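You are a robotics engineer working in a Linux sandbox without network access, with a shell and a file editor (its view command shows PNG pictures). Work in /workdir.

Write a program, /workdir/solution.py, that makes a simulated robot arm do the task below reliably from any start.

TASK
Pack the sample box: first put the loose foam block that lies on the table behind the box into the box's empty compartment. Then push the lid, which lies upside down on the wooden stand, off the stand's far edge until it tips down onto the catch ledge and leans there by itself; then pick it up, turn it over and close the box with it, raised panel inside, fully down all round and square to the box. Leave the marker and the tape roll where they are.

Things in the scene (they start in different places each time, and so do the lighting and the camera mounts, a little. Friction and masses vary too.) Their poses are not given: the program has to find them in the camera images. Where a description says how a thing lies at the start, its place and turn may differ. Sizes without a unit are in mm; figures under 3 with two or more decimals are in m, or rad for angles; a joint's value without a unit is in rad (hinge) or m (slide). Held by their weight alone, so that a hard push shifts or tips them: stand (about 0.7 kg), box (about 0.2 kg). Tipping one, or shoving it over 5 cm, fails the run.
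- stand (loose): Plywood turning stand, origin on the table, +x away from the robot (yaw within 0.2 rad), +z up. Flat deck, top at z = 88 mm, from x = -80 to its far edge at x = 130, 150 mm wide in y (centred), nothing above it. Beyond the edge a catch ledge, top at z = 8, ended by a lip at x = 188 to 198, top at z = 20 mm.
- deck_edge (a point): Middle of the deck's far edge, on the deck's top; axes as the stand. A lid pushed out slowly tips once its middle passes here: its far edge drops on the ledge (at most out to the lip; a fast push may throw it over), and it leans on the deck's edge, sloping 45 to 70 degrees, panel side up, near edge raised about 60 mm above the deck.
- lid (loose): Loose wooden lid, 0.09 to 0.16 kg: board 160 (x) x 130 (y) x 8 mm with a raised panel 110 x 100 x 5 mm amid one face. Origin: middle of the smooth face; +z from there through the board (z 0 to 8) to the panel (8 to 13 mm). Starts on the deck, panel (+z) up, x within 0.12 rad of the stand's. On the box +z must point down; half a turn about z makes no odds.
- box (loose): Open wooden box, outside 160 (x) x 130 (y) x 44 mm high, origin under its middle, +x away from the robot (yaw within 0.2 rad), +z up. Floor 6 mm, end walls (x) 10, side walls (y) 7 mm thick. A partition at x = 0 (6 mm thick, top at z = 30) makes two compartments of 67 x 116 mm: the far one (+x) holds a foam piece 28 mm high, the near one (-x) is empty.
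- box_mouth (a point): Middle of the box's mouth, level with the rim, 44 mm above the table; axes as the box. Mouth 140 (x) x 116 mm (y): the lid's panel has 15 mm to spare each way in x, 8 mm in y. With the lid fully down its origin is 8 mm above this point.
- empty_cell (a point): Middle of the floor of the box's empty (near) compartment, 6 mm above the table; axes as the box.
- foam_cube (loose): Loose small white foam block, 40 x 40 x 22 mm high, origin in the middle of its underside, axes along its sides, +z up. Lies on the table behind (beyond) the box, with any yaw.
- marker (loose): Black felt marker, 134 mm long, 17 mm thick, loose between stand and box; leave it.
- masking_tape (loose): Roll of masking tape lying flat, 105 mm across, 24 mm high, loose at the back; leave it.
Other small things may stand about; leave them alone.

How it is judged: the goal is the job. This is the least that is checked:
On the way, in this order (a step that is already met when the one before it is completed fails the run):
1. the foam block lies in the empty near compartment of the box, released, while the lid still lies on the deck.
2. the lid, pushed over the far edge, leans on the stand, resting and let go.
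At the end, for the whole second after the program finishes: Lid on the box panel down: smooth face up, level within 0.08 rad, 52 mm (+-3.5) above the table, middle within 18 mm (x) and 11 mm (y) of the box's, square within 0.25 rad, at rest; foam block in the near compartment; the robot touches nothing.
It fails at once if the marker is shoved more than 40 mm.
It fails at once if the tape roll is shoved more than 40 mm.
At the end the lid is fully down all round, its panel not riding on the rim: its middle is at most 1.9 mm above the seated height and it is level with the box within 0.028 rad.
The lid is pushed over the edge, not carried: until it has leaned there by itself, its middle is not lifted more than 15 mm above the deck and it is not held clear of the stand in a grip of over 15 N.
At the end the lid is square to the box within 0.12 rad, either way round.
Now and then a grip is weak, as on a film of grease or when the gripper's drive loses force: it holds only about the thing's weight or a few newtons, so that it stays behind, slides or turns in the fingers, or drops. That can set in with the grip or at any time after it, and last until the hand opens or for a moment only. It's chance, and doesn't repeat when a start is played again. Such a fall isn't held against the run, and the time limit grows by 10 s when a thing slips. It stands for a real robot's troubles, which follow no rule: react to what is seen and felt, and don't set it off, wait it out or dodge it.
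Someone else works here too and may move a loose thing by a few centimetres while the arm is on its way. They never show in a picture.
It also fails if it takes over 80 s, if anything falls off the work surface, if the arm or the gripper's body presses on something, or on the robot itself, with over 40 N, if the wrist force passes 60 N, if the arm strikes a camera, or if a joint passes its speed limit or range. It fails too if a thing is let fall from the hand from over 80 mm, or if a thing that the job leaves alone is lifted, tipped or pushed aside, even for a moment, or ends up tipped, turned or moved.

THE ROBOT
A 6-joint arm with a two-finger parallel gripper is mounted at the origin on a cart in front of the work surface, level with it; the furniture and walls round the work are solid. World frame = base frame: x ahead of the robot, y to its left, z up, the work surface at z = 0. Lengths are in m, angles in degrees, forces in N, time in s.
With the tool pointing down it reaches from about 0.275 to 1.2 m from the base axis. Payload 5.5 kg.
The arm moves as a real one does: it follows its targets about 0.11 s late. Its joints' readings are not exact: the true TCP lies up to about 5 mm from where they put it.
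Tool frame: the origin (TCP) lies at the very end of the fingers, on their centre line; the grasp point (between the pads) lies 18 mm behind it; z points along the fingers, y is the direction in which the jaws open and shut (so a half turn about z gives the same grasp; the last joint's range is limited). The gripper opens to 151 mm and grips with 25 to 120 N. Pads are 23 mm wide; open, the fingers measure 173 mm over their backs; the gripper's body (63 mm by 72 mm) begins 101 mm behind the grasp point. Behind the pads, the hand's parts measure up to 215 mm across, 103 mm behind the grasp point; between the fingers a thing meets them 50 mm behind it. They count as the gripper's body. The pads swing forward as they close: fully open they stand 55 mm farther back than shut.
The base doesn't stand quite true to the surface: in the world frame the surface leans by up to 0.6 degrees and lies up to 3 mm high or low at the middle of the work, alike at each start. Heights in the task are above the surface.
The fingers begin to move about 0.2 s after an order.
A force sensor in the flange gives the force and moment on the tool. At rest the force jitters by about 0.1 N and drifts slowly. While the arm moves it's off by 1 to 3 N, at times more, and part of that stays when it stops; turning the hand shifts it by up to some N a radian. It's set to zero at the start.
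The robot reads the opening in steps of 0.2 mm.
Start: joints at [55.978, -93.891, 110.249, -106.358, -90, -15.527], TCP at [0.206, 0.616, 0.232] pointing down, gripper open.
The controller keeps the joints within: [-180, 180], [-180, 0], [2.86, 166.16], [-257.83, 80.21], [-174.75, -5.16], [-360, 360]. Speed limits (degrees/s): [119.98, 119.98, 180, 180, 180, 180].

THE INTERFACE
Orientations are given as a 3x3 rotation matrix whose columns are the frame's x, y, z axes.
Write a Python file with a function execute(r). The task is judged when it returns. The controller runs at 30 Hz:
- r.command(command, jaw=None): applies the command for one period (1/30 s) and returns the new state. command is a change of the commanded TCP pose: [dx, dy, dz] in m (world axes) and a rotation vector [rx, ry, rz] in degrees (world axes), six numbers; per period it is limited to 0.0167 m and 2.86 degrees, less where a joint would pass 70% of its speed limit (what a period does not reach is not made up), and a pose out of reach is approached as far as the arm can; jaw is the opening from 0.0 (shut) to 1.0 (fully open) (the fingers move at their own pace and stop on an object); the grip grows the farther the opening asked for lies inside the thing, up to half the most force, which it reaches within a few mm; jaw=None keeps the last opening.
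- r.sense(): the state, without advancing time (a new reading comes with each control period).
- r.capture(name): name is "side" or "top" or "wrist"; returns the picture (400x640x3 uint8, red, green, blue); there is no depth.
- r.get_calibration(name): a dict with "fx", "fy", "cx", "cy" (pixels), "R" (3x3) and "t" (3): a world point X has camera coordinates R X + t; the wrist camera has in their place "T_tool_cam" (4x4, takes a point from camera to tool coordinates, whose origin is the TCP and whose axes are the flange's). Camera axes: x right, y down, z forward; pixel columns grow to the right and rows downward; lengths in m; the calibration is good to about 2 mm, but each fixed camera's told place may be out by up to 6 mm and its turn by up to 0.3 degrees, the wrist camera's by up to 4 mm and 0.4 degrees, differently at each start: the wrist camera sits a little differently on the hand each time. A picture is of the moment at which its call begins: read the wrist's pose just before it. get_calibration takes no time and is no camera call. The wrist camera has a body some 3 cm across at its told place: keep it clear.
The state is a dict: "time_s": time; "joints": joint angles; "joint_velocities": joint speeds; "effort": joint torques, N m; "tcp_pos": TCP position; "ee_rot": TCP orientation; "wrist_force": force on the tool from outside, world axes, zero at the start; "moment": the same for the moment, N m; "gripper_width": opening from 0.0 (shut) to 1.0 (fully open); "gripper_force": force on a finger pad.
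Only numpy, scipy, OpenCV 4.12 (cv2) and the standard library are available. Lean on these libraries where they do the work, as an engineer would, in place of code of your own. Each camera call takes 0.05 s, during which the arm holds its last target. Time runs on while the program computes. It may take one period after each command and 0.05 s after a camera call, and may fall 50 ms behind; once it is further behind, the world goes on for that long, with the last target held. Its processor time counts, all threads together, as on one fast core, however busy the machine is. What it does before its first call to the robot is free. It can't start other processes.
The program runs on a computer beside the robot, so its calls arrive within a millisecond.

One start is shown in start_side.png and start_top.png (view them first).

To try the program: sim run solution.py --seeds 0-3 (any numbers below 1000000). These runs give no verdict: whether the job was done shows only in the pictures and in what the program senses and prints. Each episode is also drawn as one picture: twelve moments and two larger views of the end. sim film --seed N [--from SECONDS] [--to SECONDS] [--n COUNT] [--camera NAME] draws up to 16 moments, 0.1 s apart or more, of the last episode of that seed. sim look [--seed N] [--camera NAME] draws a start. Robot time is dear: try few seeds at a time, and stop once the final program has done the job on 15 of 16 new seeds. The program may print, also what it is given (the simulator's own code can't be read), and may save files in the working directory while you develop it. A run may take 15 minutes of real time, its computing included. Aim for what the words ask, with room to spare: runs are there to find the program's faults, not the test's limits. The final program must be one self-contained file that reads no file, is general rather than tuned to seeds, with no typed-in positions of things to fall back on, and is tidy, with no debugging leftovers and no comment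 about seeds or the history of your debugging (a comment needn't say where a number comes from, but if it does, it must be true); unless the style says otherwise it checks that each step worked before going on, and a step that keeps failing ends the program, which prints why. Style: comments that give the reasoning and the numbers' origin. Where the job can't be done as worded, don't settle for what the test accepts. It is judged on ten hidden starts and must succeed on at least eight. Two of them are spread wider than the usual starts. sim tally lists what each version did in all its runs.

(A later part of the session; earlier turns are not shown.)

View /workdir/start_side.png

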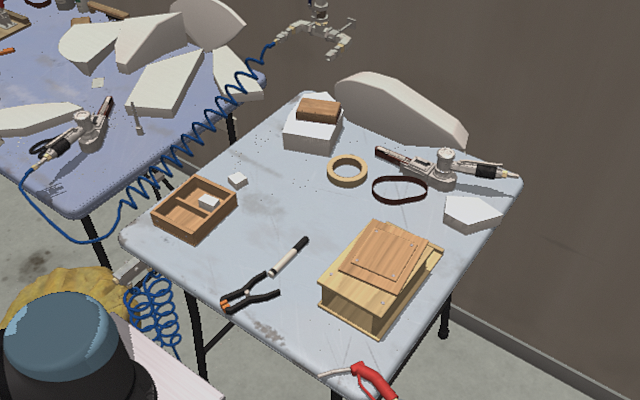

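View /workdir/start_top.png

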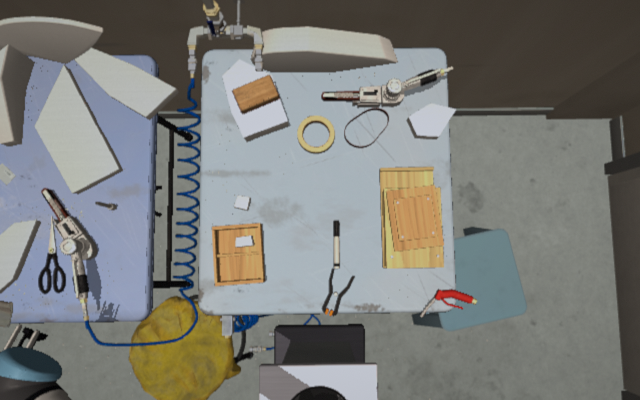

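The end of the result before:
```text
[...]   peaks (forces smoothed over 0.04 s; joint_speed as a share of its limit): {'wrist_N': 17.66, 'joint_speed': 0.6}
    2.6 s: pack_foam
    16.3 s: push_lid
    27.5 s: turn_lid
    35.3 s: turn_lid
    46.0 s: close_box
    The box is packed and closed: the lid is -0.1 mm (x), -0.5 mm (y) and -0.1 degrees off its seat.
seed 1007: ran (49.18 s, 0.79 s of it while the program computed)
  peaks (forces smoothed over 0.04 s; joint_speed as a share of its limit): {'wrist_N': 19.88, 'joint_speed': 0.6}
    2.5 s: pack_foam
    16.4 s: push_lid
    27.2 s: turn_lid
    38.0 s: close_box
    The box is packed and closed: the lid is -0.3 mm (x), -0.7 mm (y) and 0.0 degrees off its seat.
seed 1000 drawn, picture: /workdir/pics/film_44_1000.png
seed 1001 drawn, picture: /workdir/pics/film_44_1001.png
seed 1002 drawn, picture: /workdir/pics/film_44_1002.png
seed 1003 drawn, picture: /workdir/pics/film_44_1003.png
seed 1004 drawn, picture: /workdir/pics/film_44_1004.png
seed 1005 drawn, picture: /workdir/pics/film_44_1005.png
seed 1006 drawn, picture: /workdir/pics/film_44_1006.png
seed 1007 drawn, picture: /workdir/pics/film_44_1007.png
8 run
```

```bash
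cd /workdir; sim run solution.py --seeds 1008-1015 | grep -v 'printed\|drawn'; python3 - <<'E'
import cv2,glob,numpy as np
for name,a in(('m.png',1000),('m2.png',1008)):
    R=[]
    for s in range(a,a+8):
        im=cv2.imread(glob.glob('pics/film_*_%d.png'%s)[0]);c=lambda k:im[k//4*225:k//4*225+225,k%4*300:k%4*300+300]
        R.append(np.hstack([c(0),c(4),c(6),c(11),cv2.resize(im[675:],(600,225),interpolation=cv2.INTER_AREA)]))
    cv2.imwrite(name,np.vstack(R))
E
```

View /workdir/m.png

View /workdir/m2.png

```text
seed 1008: ran (47.99 s, 0.71 s of it while the program computed)
  peaks (forces smoothed over 0.04 s; joint_speed as a share of its limit): {'wrist_N': 17.53, 'joint_speed': 0.6}
    2.5 s: pack_foam
    15.7 s: push_lid
    26.1 s: turn_lid
    36.6 s: close_box
    The box is packed and closed: the lid is -1.0 mm (x), -0.3 mm (y) and -0.1 degrees off its seat.
seed 1009: ran (48.61 s, 0.79 s of it while the program computed)
  peaks (forces smoothed over 0.04 s; joint_speed as a share of its limit): {'wrist_N': 13.59, 'joint_speed': 0.6}
    3.1 s: pack_foam
    16.1 s: push_lid
    27.1 s: turn_lid
    37.9 s: close_box
    The box is packed and closed: the lid is -0.8 mm (x), -0.5 mm (y) and 0.1 degrees off its seat.
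seed 1010: ran (49.58 s, 0.92 s of it while the program computed)
  peaks (forces smoothed over 0.04 s; joint_speed as a share of its limit): {'wrist_N': 19.38, 'joint_speed': 0.6}
    2.6 s: pack_foam
    16.6 s: push_lid
    27.6 s: turn_lid
    38.3 s: close_box
    The box is packed and closed: the lid is -0.0 mm (x), -0.5 mm (y) and -0.1 degrees off its seat.
seed 1011: ran (52.34 s, 0.97 s of it while the program computed)
  peaks (forces smoothed over 0.04 s; joint_speed as a share of its limit): {'wrist_N': 13.24, 'joint_speed': 0.6}
    2.7 s: pack_foam
    15.4 s: push_lid
    26.2 s: turn_lid
    37.2 s: close_box
    The box is packed and closed: the lid is -1.0 mm (x), -0.1 mm (y) and -0.1 degrees off its seat.
seed 1012: ran (47.51 s, 0.76 s of it while the program computed)
  peaks (forces smoothed over 0.04 s; joint_speed as a share of its limit): {'wrist_N': 15.53, 'joint_speed': 0.59}
    3.2 s: pack_foam
    15.7 s: push_lid
    25.7 s: turn_lid
    36.4 s: close_box
    The box is packed and closed: the lid is -0.8 mm (x), 0.2 mm (y) and -0.0 degrees off its seat.
seed 1013: ran (49.08 s, 0.92 s of it while the program computed)
  peaks (forces smoothed over 0.04 s; joint_speed as a share of its limit): {'wrist_N': 13.42, 'joint_speed': 0.59}
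    3.3 s: pack_foam
    15.8 s: push_lid
    27.1 s: turn_lid
    38.4 s: close_box
    The box is packed and closed: the lid is -0.3 mm (x), -0.3 mm (y) and 0.1 degrees off its seat.
seed 1014: ran (47.86 s, 0.71 s of it while the program computed)
  peaks (forces smoothed over 0.04 s; joint_speed as a share of its limit): {'wrist_N': 19.77, 'joint_speed': 0.6}
    2.6 s: pack_foam
    15.9 s: push_lid
    26.0 s: turn_lid
    36.7 s: close_box
    The box is packed and closed: the lid is -0.2 mm (x), -0.4 mm (y) and -0.1 degrees off its seat.
seed 1015: ran (51.2 s, 0.88 s of it while the program computed)
  peaks (forces smoothed over 0.04 s; joint_speed as a share of its limit): {'wrist_N': 13.5, 'joint_speed': 0.6}
    2.5 s: pack_foam
    17.6 s: push_lid
    29.2 s: turn_lid
    39.7 s: close_box
    The box is packed and closed: the lid is 0.3 mm (x), -0.6 mm (y) and 0.1 degrees off its seat.
8 run
```

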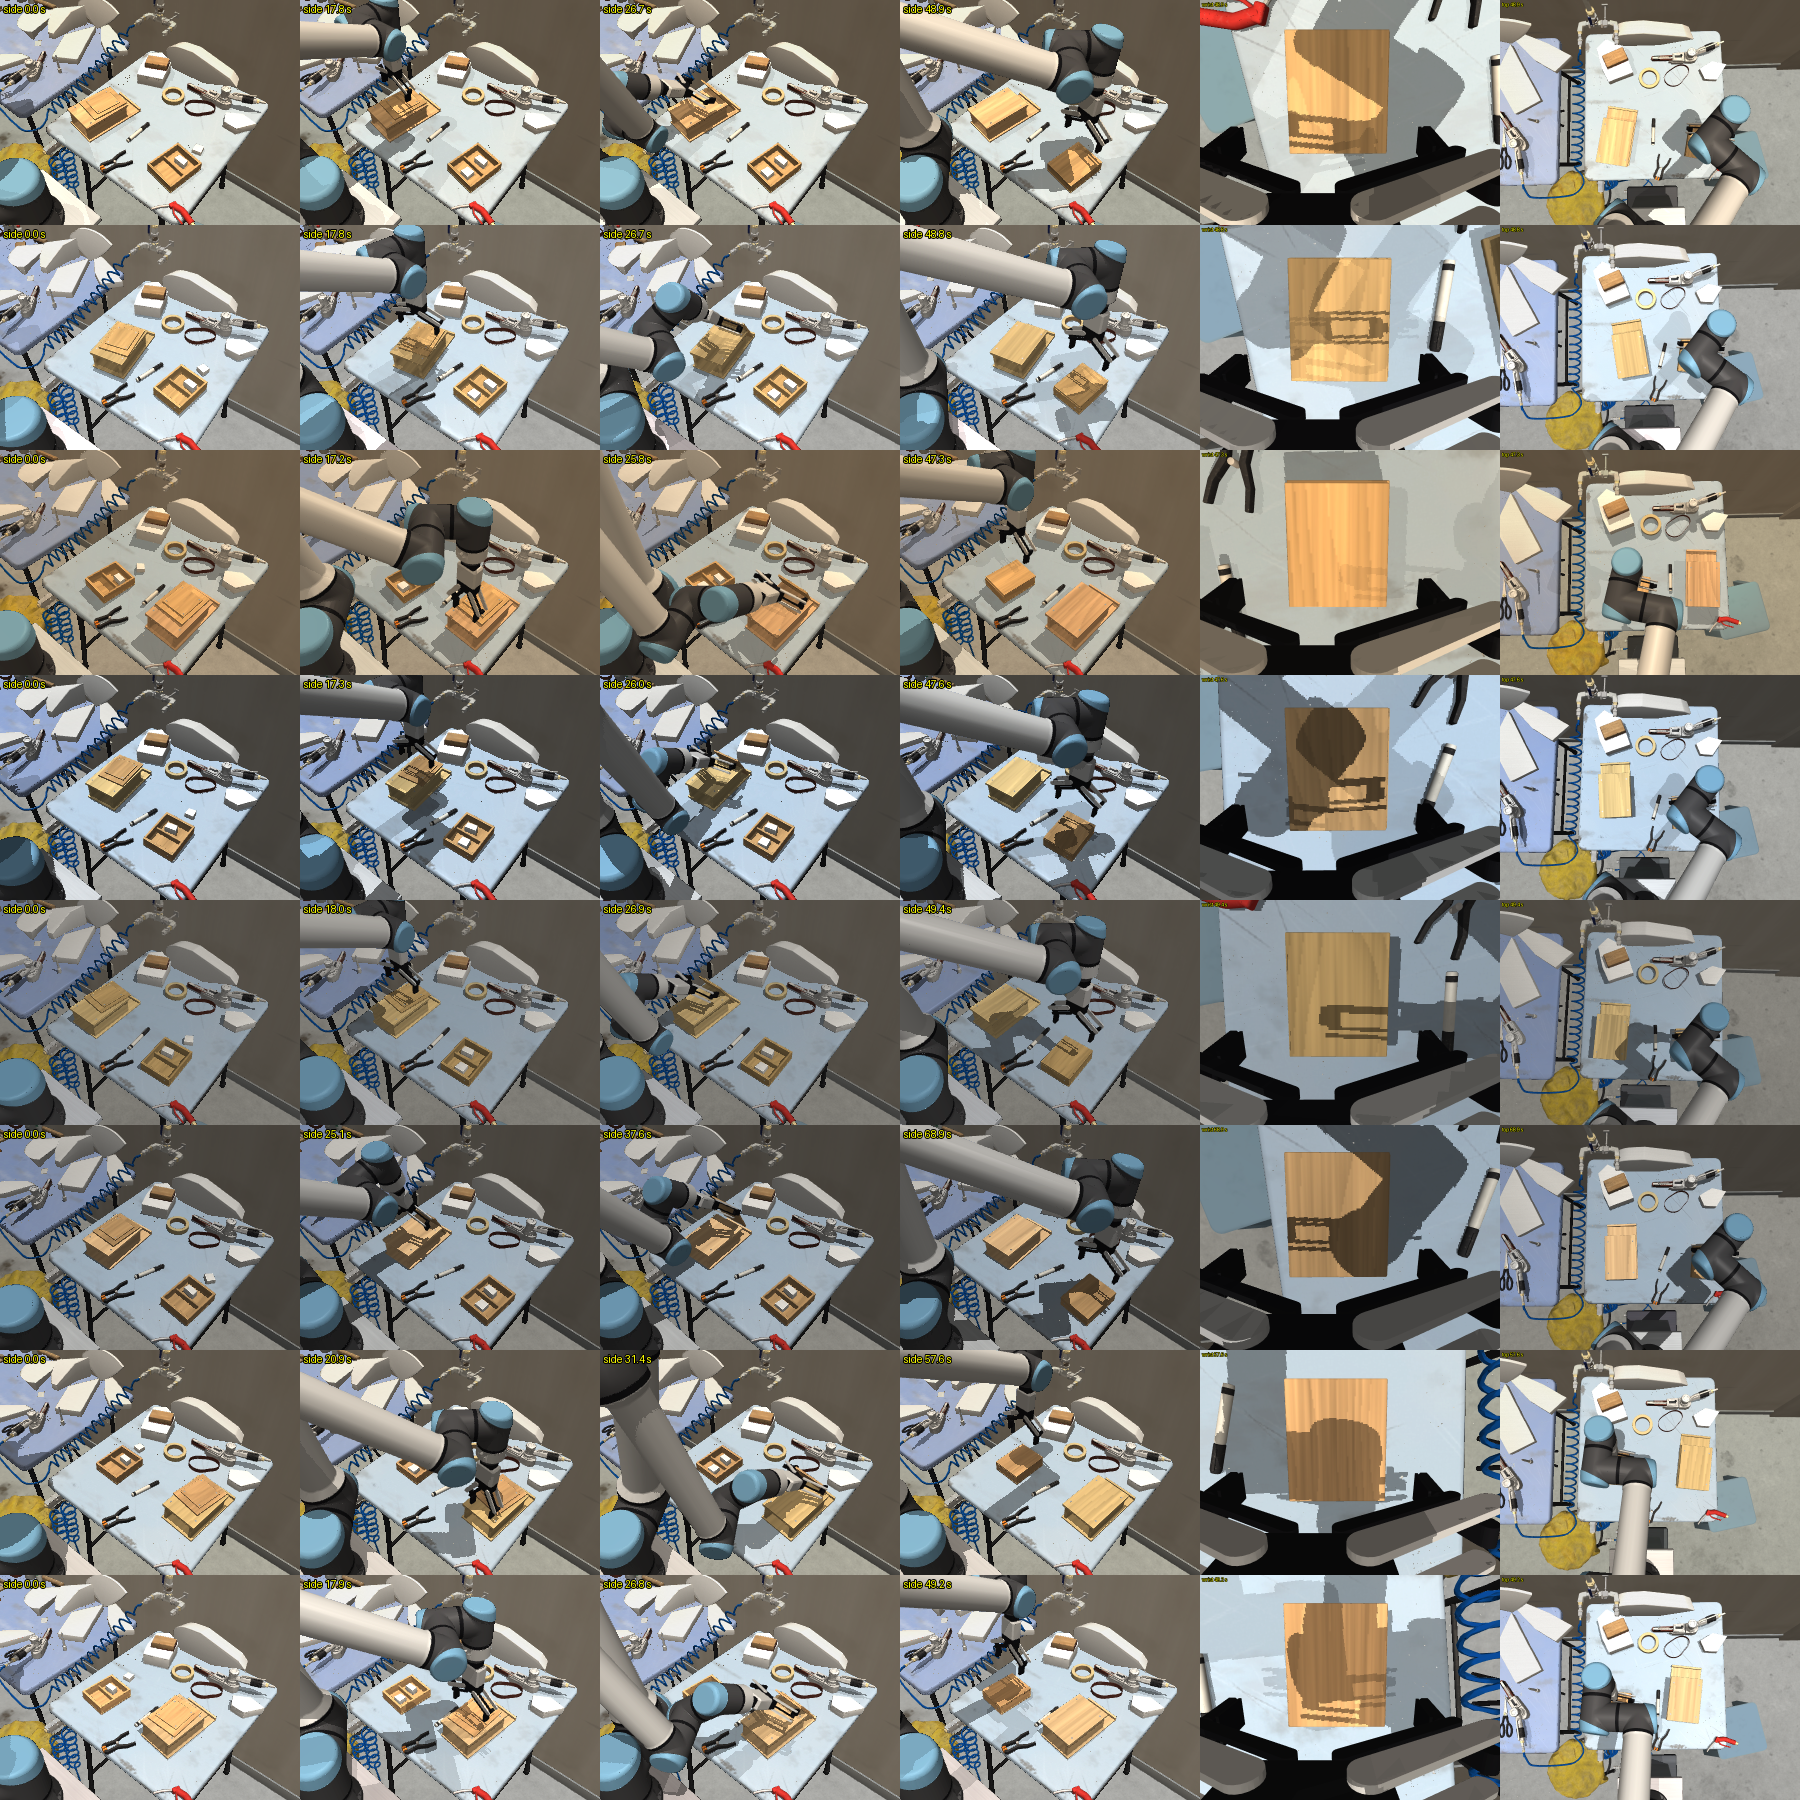

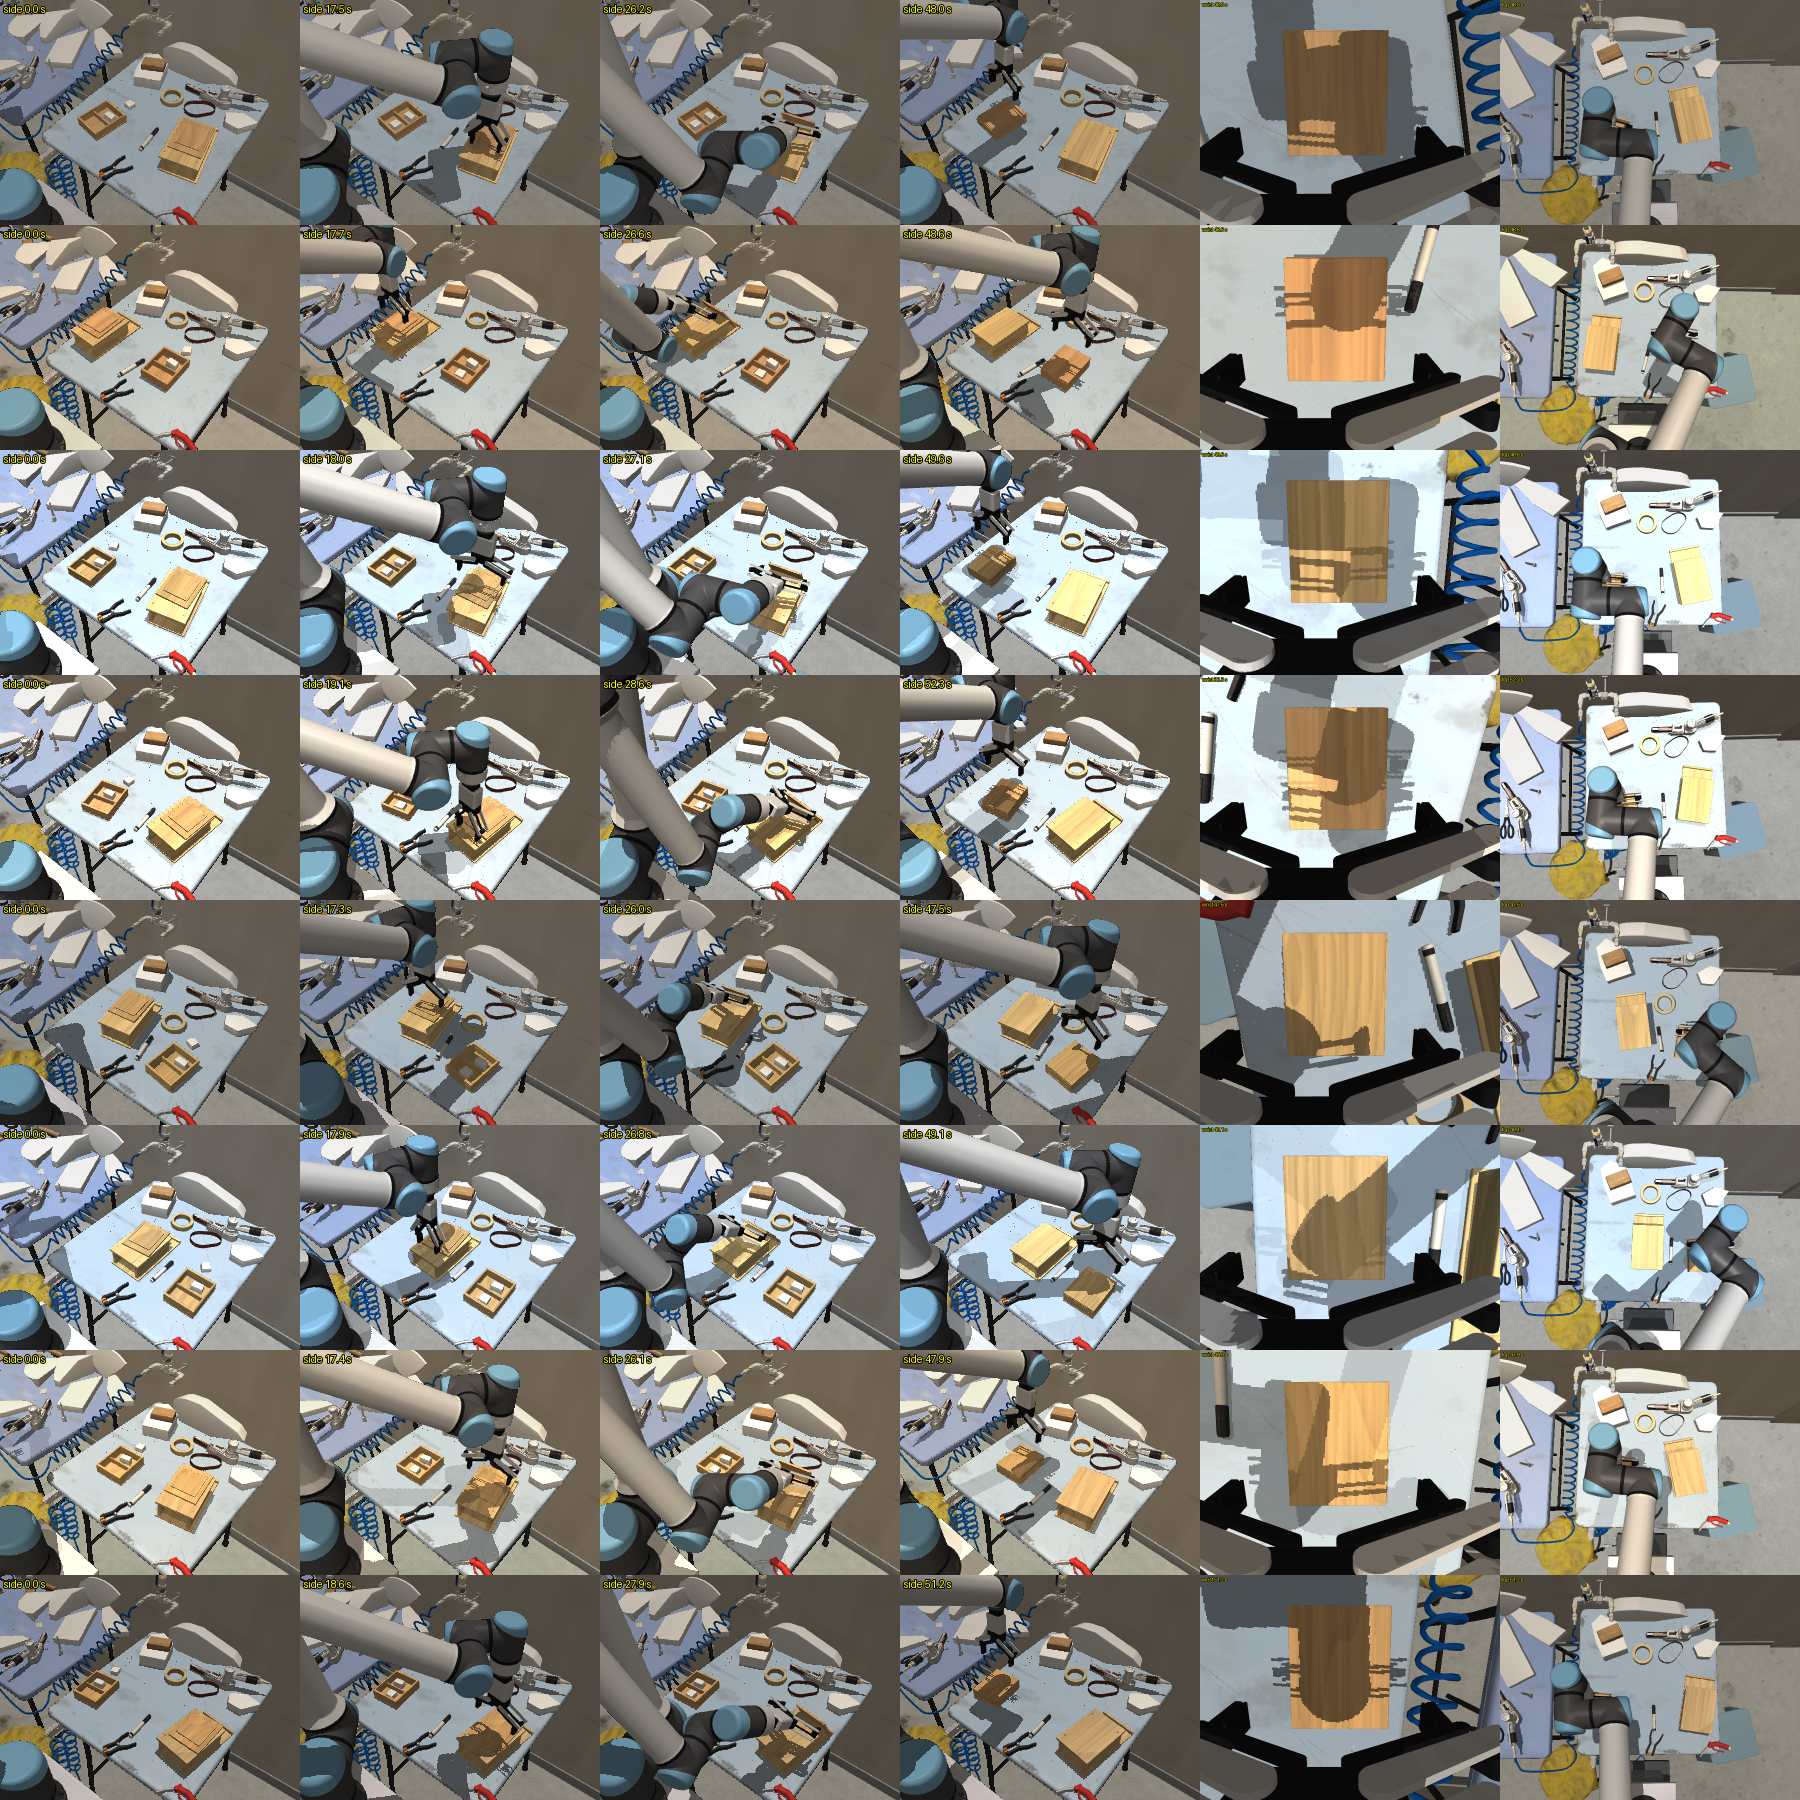

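```bash
cd /workdir; sim film --seed 1002 --from 41 --to 47.2 --n 4 --camera side; sim film --seed 1002 --from 42.5 --to 47.2 --n 4 --camera wrist; python3 -c "
import cv2,glob,numpy as np
I=[cv2.imread(f) for f in sorted(glob.glob('pics/part_*_1002.png'))]+[cv2.imread(glob.glob('pics/film_*_1002.png')[0])[675:]];print([i.shape for i in I])
cv2.imwrite('m.png',np.vstack([cv2.resize(i,None,fx=1900/i.shape[1],fy=1900/i.shape[1],interpolation=cv2.INTER_CUBIC) for i in I]))"; sim tally | tail -25
```

View /workdir/m.png

```text
picture: /workdir/pics/part_2_1002.png
picture: /workdir/pics/part_3_1002.png
[(900, 1200, 3), (900, 1200, 3), (450, 1200, 3)]
versions 1-11: 22 runs
version 12, f_15.py: 1 runs, on seeds 15; peak wrist force 22 N, highest fall 4 mm, largest shift of a thing to be left alone 0 mm
version 13, f_16.py: 1 runs, on seeds 16; peak wrist force 14 N, highest fall 1 mm, largest shift of a thing to be left alone 0 mm
version 14, f_17.py: 1 runs, on seeds 17; peak wrist force 12 N, highest fall 50 mm, largest shift of a thing to be left alone 0 mm
version 15, f_d.py: 1 runs, on seeds 18; peak wrist force 61 N, highest fall 0 mm, largest shift of a thing to be left alone 0 mm
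version 16, f_19.py: 1 runs, on seeds 19; peak wrist force 13 N, highest fall 1 mm, largest shift of a thing to be left alone 0 mm
version 17, f_20.py: 1 runs, on seeds 20; peak wrist force 21 N, highest fall 10 mm, largest shift of a thing to be left alone 0 mm
version 18, f_21.py: 1 runs, on seeds 21; peak wrist force 16 N, highest fall 36 mm, largest shift of a thing to be left alone 0 mm
version 19, f_d.py: 1 runs, on seeds 18; peak wrist force 13 N, highest fall 1 mm, largest shift of a thing to be left alone 0 mm
version 20, dev.py: 4 runs, on seeds 107,141,158,184; peak wrist force 24 N, highest fall 5 mm, largest shift of a thing to be left alone 0 mm
version 21, f_u.py: 1 runs, on seeds 14; peak wrist force 37 N, highest fall 1 mm, largest shift of a thing to be left alone 0 mm
version 22, f_u.py: 1 runs, on seeds 14; peak wrist force 10 N, highest fall 4 mm, largest shift of a thing to be left alone 1 mm
version 23, solution.py as it stands: 16 runs, on seeds 1000-1015; peak wrist force 23 N, highest fall 5 mm, largest shift of a thing to be left alone 0 mm
```

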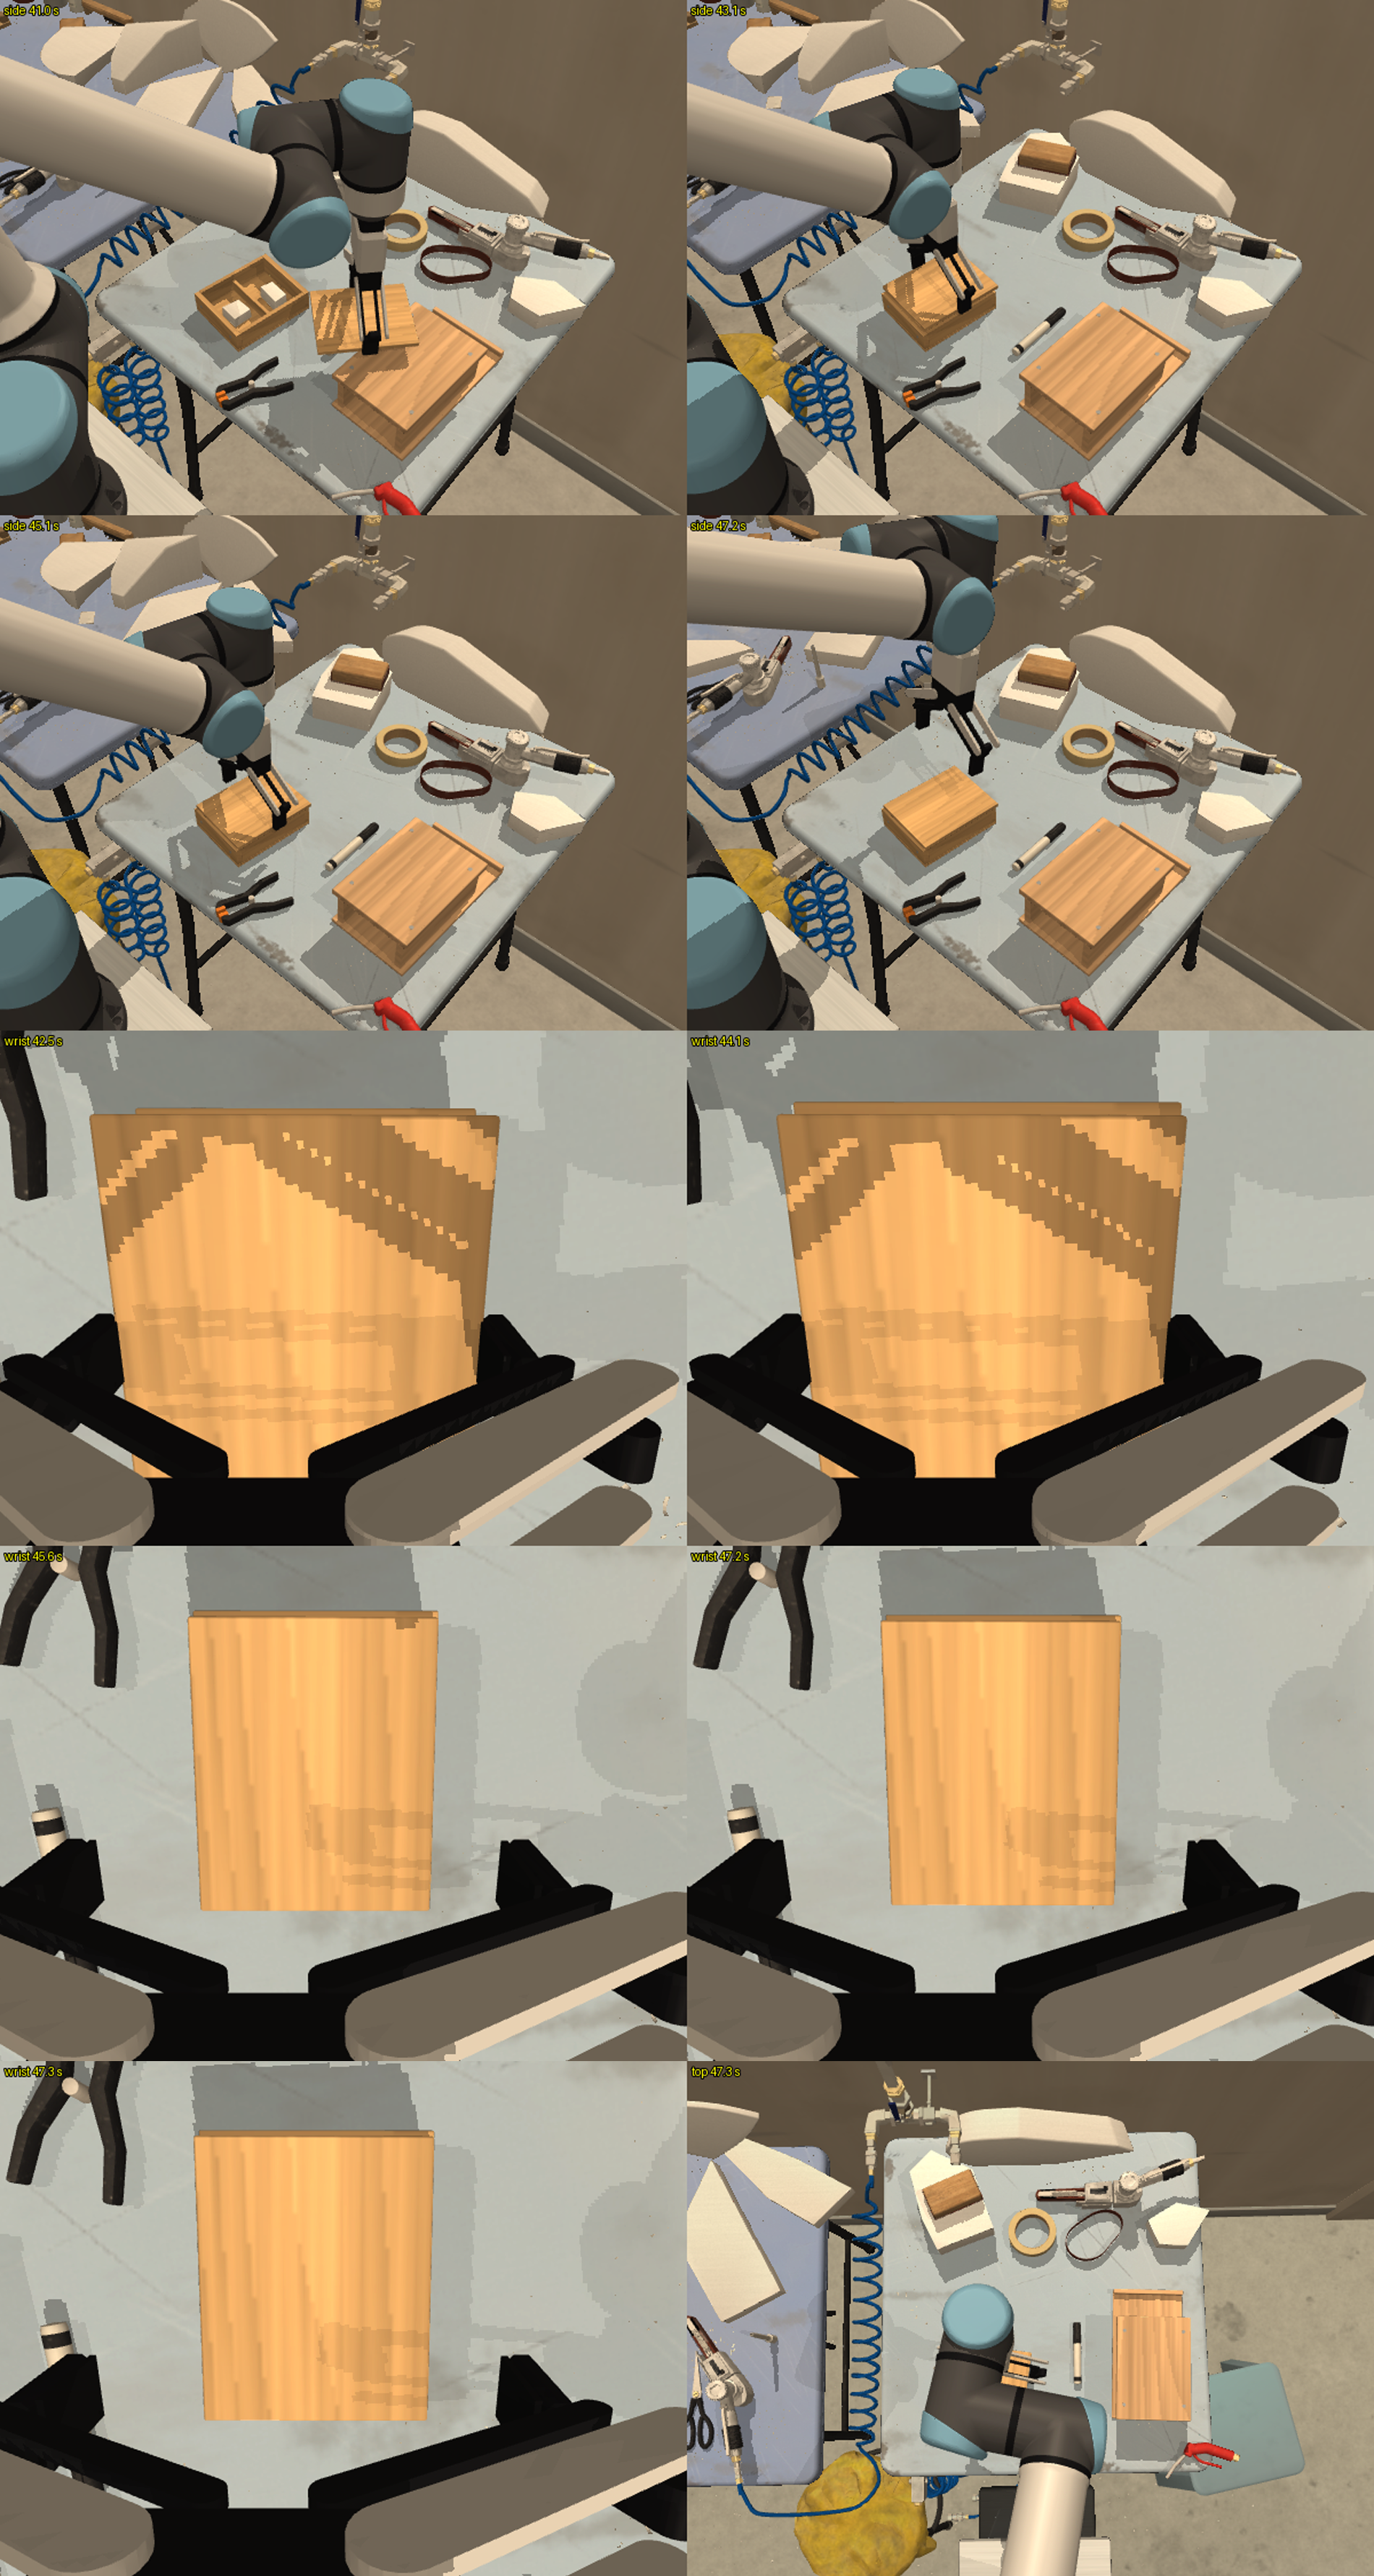

